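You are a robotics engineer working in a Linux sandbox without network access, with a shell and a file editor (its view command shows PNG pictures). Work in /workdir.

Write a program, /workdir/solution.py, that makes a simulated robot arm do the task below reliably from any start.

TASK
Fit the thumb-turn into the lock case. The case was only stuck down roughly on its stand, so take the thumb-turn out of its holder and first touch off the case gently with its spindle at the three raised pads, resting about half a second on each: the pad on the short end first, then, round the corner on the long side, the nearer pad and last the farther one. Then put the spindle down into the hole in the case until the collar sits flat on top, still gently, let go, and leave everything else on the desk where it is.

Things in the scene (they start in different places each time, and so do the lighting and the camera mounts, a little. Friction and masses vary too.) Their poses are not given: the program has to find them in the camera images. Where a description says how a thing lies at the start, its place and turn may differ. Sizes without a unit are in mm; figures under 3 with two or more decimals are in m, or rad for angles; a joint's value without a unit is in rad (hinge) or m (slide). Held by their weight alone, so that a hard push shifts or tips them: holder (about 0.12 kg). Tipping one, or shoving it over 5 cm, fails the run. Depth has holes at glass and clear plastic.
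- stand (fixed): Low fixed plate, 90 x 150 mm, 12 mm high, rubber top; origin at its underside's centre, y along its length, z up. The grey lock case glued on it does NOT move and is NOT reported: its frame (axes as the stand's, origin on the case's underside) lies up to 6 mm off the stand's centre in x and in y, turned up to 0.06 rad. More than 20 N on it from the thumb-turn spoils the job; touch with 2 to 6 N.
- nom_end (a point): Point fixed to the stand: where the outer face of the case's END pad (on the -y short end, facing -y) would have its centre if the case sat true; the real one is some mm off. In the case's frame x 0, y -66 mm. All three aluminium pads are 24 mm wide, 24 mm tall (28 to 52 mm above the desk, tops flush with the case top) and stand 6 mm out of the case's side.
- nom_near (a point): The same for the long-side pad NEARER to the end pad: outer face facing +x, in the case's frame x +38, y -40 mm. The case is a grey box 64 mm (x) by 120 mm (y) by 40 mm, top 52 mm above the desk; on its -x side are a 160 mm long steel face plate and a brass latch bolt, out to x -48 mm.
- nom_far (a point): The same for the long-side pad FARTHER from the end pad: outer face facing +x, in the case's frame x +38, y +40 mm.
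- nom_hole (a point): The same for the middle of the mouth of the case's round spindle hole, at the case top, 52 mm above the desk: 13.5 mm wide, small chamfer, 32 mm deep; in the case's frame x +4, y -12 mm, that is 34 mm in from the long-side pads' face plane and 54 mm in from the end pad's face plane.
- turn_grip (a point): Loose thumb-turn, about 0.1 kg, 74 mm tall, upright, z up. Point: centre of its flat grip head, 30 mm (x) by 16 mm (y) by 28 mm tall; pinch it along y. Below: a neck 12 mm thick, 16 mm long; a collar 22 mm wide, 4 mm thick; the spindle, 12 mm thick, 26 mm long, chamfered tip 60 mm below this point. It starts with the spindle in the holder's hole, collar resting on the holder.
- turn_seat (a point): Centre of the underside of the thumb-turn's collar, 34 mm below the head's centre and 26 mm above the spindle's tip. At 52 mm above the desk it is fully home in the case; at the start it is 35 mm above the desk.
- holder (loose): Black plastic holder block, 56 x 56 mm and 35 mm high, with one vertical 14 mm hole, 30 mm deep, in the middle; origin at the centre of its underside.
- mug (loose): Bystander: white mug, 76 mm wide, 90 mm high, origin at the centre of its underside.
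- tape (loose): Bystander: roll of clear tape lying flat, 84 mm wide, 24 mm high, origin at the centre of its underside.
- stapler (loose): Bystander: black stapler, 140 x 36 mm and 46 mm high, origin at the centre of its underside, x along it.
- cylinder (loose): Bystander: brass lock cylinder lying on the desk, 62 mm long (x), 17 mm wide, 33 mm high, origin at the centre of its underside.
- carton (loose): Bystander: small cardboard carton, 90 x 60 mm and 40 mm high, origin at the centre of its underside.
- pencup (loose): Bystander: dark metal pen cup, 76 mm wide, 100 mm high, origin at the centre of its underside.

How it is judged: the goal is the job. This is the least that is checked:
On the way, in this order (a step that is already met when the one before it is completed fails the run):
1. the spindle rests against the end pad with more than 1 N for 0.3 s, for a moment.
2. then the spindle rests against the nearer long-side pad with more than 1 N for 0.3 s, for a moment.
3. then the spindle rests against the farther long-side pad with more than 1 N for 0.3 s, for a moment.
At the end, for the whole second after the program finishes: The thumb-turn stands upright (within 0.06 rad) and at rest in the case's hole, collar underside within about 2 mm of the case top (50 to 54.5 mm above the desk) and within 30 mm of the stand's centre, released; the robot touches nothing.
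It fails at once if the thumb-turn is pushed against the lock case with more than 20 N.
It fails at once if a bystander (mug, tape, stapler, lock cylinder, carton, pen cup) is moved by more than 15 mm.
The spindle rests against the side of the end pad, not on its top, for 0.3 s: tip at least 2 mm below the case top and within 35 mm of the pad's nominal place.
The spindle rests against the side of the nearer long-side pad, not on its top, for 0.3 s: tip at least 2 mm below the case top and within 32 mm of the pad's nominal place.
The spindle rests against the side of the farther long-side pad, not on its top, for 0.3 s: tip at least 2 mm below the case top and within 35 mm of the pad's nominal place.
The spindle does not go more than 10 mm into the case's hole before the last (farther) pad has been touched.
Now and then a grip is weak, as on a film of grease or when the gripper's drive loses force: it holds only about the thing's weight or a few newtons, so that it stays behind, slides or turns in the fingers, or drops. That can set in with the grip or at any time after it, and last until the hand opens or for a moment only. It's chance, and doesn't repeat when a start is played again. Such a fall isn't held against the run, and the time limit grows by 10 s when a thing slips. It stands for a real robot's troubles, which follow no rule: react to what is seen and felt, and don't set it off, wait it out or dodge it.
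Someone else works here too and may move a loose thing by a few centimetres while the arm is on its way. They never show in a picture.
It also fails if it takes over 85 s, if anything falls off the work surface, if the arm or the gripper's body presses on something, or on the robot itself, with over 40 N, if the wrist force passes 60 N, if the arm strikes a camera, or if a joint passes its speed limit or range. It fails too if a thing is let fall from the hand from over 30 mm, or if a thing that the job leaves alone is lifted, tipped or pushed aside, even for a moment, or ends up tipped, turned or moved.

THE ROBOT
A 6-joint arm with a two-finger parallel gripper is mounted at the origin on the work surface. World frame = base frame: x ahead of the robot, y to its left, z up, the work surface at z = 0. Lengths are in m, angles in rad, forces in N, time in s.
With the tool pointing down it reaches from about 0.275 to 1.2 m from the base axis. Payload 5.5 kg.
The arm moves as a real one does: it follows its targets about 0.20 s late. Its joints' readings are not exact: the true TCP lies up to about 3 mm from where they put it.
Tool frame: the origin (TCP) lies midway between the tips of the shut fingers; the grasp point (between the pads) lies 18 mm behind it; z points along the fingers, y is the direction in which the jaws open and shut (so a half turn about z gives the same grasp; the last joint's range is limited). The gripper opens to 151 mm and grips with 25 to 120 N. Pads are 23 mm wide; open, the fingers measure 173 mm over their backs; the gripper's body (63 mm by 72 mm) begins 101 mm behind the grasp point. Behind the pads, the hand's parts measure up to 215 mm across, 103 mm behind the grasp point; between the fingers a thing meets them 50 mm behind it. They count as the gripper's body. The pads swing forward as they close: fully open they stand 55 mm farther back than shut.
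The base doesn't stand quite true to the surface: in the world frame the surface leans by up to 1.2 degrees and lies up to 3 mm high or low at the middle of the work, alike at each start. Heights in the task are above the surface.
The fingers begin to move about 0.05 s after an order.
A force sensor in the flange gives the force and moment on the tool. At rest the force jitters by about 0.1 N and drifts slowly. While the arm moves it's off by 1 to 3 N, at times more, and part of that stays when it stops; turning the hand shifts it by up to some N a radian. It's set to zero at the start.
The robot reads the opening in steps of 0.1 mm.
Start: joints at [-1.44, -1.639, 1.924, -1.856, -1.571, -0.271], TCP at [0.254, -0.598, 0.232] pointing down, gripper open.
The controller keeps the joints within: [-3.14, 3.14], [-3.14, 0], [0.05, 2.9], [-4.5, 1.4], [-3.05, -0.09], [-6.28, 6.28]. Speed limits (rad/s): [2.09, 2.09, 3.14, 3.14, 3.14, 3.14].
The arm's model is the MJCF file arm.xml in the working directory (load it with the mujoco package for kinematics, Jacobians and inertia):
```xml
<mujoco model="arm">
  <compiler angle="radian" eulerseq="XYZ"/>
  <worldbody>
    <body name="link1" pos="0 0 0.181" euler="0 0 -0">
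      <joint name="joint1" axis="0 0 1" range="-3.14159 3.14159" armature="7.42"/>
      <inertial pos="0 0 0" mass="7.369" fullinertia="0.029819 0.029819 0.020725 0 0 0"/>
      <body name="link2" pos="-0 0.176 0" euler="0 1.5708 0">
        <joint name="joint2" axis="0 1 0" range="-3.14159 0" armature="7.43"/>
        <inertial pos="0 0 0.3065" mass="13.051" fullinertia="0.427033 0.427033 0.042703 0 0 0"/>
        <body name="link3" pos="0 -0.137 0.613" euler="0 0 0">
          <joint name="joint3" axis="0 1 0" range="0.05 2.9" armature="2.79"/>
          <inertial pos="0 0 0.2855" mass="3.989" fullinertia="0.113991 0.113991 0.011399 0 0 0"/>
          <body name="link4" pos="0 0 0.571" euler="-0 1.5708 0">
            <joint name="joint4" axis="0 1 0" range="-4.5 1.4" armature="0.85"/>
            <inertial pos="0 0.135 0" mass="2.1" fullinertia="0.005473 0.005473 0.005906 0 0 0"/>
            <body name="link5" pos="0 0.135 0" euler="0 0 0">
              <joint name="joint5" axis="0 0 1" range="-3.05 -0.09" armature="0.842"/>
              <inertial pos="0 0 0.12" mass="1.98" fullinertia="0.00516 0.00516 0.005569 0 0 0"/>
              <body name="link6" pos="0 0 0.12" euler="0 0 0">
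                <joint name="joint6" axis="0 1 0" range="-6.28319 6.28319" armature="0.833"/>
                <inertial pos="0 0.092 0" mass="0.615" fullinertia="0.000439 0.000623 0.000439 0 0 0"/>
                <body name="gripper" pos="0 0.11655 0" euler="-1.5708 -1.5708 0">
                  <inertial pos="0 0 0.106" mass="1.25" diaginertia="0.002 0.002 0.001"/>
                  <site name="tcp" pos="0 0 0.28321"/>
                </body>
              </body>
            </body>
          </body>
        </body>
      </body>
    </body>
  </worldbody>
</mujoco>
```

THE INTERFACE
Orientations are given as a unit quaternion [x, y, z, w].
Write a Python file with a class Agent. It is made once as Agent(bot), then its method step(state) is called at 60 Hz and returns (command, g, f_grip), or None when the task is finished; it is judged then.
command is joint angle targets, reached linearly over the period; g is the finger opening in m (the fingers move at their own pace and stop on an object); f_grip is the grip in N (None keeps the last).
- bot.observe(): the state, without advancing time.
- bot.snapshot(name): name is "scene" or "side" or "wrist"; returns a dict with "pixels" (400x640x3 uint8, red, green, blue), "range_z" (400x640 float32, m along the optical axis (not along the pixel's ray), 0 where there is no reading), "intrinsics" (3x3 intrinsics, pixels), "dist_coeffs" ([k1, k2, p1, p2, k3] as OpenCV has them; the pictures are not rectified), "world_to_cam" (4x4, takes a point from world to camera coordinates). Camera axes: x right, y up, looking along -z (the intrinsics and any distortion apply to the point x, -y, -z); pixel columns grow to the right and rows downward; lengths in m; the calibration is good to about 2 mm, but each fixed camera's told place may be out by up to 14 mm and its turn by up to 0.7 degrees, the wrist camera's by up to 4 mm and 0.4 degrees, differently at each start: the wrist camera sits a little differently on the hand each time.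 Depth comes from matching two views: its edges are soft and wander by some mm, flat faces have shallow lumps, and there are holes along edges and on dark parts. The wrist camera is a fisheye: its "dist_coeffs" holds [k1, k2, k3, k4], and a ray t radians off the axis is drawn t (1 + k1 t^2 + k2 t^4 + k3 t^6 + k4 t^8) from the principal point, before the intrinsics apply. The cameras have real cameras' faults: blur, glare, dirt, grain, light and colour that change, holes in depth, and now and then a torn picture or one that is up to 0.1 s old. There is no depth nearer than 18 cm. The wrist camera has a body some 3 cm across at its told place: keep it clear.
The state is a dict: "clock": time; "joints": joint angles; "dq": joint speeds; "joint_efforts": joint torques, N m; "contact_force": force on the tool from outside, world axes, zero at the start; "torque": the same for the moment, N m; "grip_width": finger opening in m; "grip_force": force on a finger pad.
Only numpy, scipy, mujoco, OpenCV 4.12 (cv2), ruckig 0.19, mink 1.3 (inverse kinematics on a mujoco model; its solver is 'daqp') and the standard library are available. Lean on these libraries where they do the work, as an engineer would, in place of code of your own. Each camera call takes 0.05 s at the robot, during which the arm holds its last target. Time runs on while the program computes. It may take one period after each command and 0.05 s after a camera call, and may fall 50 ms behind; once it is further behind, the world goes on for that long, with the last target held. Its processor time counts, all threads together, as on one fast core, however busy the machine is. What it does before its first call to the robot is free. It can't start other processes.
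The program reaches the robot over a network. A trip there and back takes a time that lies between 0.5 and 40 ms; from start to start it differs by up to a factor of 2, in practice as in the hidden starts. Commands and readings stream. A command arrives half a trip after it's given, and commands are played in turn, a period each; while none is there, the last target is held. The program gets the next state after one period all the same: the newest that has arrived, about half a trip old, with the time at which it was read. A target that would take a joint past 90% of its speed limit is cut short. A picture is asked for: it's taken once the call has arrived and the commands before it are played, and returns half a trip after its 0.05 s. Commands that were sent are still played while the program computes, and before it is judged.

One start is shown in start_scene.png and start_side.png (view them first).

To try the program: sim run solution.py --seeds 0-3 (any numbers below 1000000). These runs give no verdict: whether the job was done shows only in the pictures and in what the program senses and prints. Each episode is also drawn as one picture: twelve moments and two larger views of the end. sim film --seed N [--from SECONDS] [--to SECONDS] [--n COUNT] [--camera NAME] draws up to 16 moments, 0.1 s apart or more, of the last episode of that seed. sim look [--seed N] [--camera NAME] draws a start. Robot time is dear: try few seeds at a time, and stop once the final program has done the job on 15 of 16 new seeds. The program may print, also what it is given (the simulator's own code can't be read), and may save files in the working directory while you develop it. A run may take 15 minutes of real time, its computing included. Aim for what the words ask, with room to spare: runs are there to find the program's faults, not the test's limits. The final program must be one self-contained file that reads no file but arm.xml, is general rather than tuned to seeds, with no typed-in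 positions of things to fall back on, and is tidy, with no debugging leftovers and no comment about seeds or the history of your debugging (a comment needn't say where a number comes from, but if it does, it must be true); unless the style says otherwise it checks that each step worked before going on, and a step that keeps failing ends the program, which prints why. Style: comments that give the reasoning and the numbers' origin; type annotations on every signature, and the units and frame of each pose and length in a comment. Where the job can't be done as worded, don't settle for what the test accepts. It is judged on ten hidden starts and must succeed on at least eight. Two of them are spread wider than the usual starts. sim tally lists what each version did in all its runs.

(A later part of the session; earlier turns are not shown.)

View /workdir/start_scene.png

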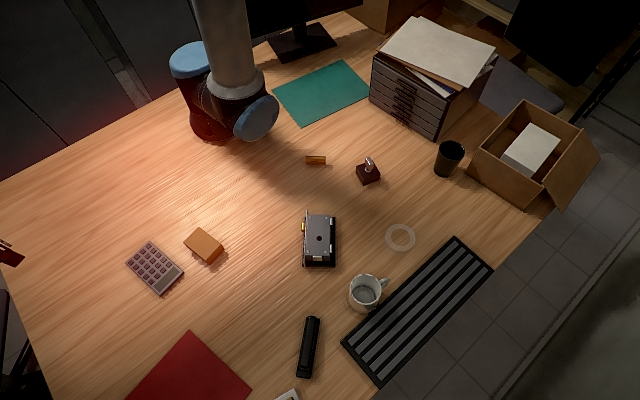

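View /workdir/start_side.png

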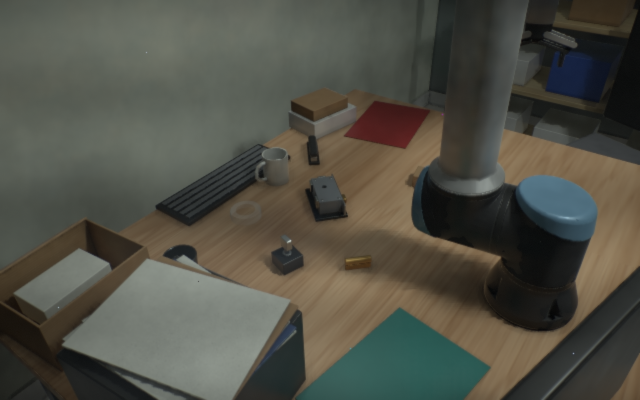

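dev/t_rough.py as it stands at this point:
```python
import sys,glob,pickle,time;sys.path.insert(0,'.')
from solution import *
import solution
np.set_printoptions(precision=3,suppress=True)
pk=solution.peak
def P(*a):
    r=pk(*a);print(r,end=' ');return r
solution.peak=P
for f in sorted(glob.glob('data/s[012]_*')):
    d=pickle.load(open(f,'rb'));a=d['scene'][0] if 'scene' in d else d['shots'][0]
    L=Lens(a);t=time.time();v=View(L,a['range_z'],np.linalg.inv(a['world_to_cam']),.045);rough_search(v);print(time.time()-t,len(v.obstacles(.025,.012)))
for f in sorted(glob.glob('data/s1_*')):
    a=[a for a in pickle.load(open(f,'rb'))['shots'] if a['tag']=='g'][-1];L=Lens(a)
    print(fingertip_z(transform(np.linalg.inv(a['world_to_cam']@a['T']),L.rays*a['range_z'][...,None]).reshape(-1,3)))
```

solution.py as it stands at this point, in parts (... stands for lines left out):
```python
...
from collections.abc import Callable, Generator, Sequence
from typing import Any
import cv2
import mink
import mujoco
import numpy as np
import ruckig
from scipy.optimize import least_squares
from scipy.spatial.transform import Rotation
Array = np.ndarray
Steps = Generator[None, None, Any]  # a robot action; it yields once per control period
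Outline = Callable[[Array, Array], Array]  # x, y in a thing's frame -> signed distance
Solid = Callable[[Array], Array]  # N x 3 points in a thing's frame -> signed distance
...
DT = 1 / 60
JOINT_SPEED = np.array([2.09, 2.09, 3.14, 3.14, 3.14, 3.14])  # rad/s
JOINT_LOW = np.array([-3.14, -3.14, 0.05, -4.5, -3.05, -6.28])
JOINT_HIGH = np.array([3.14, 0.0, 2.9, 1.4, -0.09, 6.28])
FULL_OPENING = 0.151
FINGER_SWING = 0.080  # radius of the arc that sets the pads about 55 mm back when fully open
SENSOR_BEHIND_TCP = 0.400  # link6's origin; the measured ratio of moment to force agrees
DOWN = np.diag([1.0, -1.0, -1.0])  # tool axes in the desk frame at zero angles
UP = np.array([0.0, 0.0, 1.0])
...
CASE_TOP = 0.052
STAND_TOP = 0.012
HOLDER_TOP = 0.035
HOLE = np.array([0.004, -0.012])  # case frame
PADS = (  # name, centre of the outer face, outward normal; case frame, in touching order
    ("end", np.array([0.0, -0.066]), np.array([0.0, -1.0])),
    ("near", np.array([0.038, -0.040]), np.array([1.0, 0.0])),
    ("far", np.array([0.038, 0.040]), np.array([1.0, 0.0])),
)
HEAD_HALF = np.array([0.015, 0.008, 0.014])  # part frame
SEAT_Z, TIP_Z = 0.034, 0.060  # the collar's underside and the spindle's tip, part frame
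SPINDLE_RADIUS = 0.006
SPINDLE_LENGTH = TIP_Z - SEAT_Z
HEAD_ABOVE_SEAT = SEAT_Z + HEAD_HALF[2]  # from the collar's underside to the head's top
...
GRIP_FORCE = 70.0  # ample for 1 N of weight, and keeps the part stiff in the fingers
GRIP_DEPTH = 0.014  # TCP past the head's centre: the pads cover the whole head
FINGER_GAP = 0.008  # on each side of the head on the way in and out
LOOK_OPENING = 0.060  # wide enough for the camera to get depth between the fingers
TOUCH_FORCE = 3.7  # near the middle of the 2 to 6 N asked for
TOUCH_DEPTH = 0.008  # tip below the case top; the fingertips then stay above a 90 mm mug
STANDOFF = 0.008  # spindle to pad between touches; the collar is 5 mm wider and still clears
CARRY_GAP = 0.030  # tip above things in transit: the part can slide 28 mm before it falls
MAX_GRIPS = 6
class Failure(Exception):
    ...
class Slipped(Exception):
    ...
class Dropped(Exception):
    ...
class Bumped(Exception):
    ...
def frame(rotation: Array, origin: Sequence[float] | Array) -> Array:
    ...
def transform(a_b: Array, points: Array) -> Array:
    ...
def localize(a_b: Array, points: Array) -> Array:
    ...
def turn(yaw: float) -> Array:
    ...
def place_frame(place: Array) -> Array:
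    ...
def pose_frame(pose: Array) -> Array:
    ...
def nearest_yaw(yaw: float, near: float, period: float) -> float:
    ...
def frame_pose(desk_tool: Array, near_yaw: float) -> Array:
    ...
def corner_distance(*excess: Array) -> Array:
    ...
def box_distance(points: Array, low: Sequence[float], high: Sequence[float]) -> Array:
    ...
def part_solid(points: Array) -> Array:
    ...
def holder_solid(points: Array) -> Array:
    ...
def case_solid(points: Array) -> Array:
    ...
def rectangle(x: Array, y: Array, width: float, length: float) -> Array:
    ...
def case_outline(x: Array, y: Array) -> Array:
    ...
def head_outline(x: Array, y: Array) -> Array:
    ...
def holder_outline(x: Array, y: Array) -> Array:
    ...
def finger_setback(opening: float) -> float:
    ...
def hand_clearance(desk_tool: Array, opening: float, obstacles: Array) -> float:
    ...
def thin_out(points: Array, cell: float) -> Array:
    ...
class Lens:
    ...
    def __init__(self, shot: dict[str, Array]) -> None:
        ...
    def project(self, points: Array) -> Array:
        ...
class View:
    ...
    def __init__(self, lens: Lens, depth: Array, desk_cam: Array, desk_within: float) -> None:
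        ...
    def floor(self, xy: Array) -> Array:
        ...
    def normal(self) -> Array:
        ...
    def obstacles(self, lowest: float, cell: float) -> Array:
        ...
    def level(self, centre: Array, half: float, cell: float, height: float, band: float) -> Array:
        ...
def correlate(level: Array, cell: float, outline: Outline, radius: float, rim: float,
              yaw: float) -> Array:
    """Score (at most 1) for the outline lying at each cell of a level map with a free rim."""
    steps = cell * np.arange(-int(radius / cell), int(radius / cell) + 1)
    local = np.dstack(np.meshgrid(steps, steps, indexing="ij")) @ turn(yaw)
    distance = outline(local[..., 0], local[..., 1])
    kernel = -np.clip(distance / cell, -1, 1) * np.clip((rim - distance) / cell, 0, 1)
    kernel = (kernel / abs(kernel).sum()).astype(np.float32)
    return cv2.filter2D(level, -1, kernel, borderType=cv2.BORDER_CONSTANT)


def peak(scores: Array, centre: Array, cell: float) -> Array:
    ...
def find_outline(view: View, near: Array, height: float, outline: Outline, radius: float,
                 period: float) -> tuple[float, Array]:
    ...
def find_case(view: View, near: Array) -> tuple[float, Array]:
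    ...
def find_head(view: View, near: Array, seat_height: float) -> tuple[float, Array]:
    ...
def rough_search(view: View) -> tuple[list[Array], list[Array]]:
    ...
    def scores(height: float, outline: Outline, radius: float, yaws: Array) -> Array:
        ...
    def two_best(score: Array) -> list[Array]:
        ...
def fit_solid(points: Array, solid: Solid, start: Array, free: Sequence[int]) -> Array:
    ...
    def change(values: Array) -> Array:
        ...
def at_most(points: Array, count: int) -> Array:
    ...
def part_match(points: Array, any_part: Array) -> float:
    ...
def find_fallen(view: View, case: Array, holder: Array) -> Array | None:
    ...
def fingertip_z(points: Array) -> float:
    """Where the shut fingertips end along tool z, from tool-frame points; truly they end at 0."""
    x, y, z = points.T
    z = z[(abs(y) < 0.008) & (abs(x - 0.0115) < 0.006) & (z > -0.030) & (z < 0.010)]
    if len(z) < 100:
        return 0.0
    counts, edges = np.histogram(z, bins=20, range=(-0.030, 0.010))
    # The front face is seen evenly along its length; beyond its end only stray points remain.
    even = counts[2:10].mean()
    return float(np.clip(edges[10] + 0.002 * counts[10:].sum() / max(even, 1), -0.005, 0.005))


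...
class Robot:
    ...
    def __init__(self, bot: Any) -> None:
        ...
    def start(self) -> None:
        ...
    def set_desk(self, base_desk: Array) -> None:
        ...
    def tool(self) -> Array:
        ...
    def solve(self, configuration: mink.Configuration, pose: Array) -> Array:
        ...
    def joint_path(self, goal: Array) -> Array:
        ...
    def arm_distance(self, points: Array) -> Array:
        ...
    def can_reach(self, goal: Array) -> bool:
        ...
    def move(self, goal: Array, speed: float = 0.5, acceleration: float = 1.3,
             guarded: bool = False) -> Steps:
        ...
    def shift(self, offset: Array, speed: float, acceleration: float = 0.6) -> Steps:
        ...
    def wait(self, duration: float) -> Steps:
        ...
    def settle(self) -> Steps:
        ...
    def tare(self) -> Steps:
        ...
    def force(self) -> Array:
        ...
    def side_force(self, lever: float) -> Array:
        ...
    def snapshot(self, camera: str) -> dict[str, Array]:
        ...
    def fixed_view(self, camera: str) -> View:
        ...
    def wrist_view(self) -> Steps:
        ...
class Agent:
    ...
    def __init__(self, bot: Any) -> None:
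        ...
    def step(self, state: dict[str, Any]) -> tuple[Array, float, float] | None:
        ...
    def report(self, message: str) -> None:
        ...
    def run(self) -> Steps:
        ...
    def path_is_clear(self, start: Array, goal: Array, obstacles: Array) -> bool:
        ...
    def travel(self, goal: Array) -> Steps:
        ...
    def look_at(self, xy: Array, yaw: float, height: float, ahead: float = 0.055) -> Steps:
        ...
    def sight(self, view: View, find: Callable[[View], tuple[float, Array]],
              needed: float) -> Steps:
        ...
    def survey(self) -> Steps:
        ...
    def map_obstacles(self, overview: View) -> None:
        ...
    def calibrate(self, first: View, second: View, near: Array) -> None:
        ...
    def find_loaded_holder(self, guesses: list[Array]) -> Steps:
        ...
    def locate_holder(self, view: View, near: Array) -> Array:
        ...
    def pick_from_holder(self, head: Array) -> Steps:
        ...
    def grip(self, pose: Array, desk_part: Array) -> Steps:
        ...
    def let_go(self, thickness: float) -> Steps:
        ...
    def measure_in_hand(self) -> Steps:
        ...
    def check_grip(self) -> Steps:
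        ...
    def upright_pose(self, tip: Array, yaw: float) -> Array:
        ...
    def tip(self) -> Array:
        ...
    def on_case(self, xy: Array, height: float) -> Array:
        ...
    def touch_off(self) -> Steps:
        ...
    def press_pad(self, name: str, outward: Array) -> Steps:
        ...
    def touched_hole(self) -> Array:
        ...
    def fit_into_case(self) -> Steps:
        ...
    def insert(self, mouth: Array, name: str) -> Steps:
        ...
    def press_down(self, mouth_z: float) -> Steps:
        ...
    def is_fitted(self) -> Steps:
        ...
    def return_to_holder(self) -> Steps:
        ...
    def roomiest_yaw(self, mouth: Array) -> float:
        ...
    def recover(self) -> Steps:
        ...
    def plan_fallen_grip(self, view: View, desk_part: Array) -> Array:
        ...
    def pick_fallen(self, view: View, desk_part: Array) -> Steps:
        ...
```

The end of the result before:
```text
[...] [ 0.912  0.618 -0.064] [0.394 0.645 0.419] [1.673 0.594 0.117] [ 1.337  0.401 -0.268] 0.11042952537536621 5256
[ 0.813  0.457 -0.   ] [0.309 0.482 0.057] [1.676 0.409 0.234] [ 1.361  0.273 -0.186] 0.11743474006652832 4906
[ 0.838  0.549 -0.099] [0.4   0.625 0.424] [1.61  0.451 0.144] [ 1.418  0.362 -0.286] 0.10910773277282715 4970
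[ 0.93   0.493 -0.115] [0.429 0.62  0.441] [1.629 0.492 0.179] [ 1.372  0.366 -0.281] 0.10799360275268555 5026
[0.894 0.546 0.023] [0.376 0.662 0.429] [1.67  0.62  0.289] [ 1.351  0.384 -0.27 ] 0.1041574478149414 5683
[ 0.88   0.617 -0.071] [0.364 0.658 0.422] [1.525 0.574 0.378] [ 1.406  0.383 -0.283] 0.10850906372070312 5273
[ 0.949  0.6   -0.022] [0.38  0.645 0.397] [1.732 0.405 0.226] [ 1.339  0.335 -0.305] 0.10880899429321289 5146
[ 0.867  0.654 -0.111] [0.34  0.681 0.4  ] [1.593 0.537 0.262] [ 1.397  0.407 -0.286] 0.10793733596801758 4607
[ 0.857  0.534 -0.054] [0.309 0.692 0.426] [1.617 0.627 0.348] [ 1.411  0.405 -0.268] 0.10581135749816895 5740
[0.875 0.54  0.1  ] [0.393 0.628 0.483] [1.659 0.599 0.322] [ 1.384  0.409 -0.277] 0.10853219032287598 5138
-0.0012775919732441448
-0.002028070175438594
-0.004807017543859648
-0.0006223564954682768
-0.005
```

```bash
cd /workdir; python - <<'E'
s=open('solution.py').read()
s=s.replace("""    kernel = (kernel / abs(kernel).sum()).astype(np.float32)
    return cv2.filter2D(level, -1, kernel, borderType=cv2.BORDER_CONSTANT)""","""    inside, outside = np.maximum(kernel, 0), np.maximum(-kernel, 0)
    kernel = (inside / inside.sum() - outside / outside.sum()) / 2  # bare desk scores 0
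    return cv2.filter2D(level, -1, kernel.astype(np.float32), borderType=cv2.BORDER_CONSTANT)""")
s=s.replace("-0.005, 0.005))","-0.008, 0.005))")
open('solution.py','w').write(s)
E
python dev/t_rough.py
cat solution.py dev/hook.py > dev/z.py; cat >> dev/z.py <<'E'
def run(s):
    yield from s.survey();R=s.robot
    p=s.on_case([0,.03],CASE_TOP+.008);yield from R.move(np.r_[p,R.pose[3],0,0]);yield from R.tare()
    for i in range(500):
        R.pose[2]-=.003*DT;yield
        if R.force()[2]>1:break
    print('tip z error',R.tool()[2,3]-CASE_TOP,R.base_desk[:3,2])
    yield from R.shift(.02*UP,.1)
Agent.run=run
E
sim run dev/z.py --seeds 2,5,6
```

```text
[ 0.825  0.549 -0.099] [0.471 0.625 0.424] [1.606 0.451 0.144] [0.859 0.873 0.495] 0.12050747871398926 4970
[ 0.921  0.493 -0.115] [0.498 0.62  0.441] [1.675 0.492 0.18 ] [ 0.882  0.72  -0.011] 0.1078181266784668 5026
[ 0.922  0.624 -0.072] [0.462 0.66  0.41 ] [1.449 0.607 0.166] [0.929 0.682 0.361] 0.10690569877624512 5029
[ 0.902  0.618 -0.064] [0.462 0.645 0.419] [1.605 0.593 0.118] [ 0.872  0.779 -0.001] 0.10243105888366699 5256
[ 0.797  0.457 -0.   ] [0.362 0.482 0.057] [1.72  0.409 0.234] [1.014 0.707 0.004] 0.11775755882263184 4906
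[ 0.825  0.549 -0.099] [0.471 0.625 0.424] [1.606 0.451 0.144] [0.859 0.873 0.495] 0.10609936714172363 4970
[ 0.921  0.493 -0.115] [0.498 0.62  0.441] [1.675 0.492 0.18 ] [ 0.882  0.72  -0.011] 0.10317444801330566 5026
[0.882 0.546 0.023] [0.442 0.661 0.429] [1.693 0.62  0.289] [0.866 0.688 0.381] 0.10744905471801758 5683
[ 0.867  0.617 -0.071] [0.439 0.658 0.422] [1.534 0.574 0.378] [ 0.947  0.042 -0.07 ] 0.10685467720031738 5273
[ 0.945  0.6   -0.022] [0.453 0.645 0.398] [1.701 0.405 0.226] [0.869 0.523 0.466] 0.10389065742492676 5146
[ 0.847  0.654 -0.111] [0.42 0.68 0.4 ] [1.636 0.538 0.262] [0.905 0.756 0.044] 0.10302448272705078 4607
[ 0.845  0.534 -0.054] [0.376 0.691 0.425] [1.545 0.626 0.348] [ 0.862  0.728 -0.038] 0.10684752464294434 5740
[0.873 0.54  0.1  ] [0.464 0.628 0.483] [1.704 0.599 0.322] [ 0.873  0.717 -0.021] 0.11073970794677734 5138
-0.0012775919732441448
-0.002028070175438594
-0.004807017543859648
-0.0006223564954682768
-0.007442622950819671
seed 2: ran (10.17 s, 0.4 s of it while the program computed)
  peaks (forces smoothed over 0.04 s; joint_speed as a share of its limit): {'wrist_N': 11.93, 'joint_speed': 0.71}
  printed:
    tip z error 0.003748012100418162 [-0.00271911  0.00912657  0.99995466]
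    data/r_1799213746.544.pkl scores 0.77 0.84 case [ 0.553 -0.108  0.     5.635] holder [0. 0. 0. 0.] cam [ 103.2  -20.8 -219.1] z -0.0044
    inhand
seed 5: ran (10.35 s, 0.41 s of it while the program computed)
  peaks (forces smoothed over 0.04 s; joint_speed as a share of its limit): {'wrist_N': 13.68, 'joint_speed': 0.71}
  printed:
    tip z error 0.003789575596265561 [-0.00218783  0.00851859  0.99996132]
    data/r_1799213746.995.pkl scores 0.75 0.79 case [0.458 0.011 0.    5.812] holder [0. 0. 0. 0.] cam [  97.6  -21.5 -220.7] z -0.0054
    inhand
seed 6: ran (11.13 s, 0.4 s of it while the program computed)
  peaks (forces smoothed over 0.04 s; joint_speed as a share of its limit): {'wrist_N': 11.48, 'joint_speed': 0.71}
  printed:
    tip z error 0.0014308331055956913 [-0.00279085  0.00927406  0.9999531 ]
    data/r_1799213747.658.pkl scores 0.79 0.85 case [ 0.614 -0.075  0.     6.173] holder [0. 0. 0. 0.] cam [  98.9  -22.1 -216.9] z -0.0024
    inhand
seed 2 drawn, picture: /workdir/pics/film_16_2.png
seed 5 drawn, picture: /workdir/pics/film_16_5.png
seed 6 drawn, picture: /workdir/pics/film_16_6.png
3 run
```

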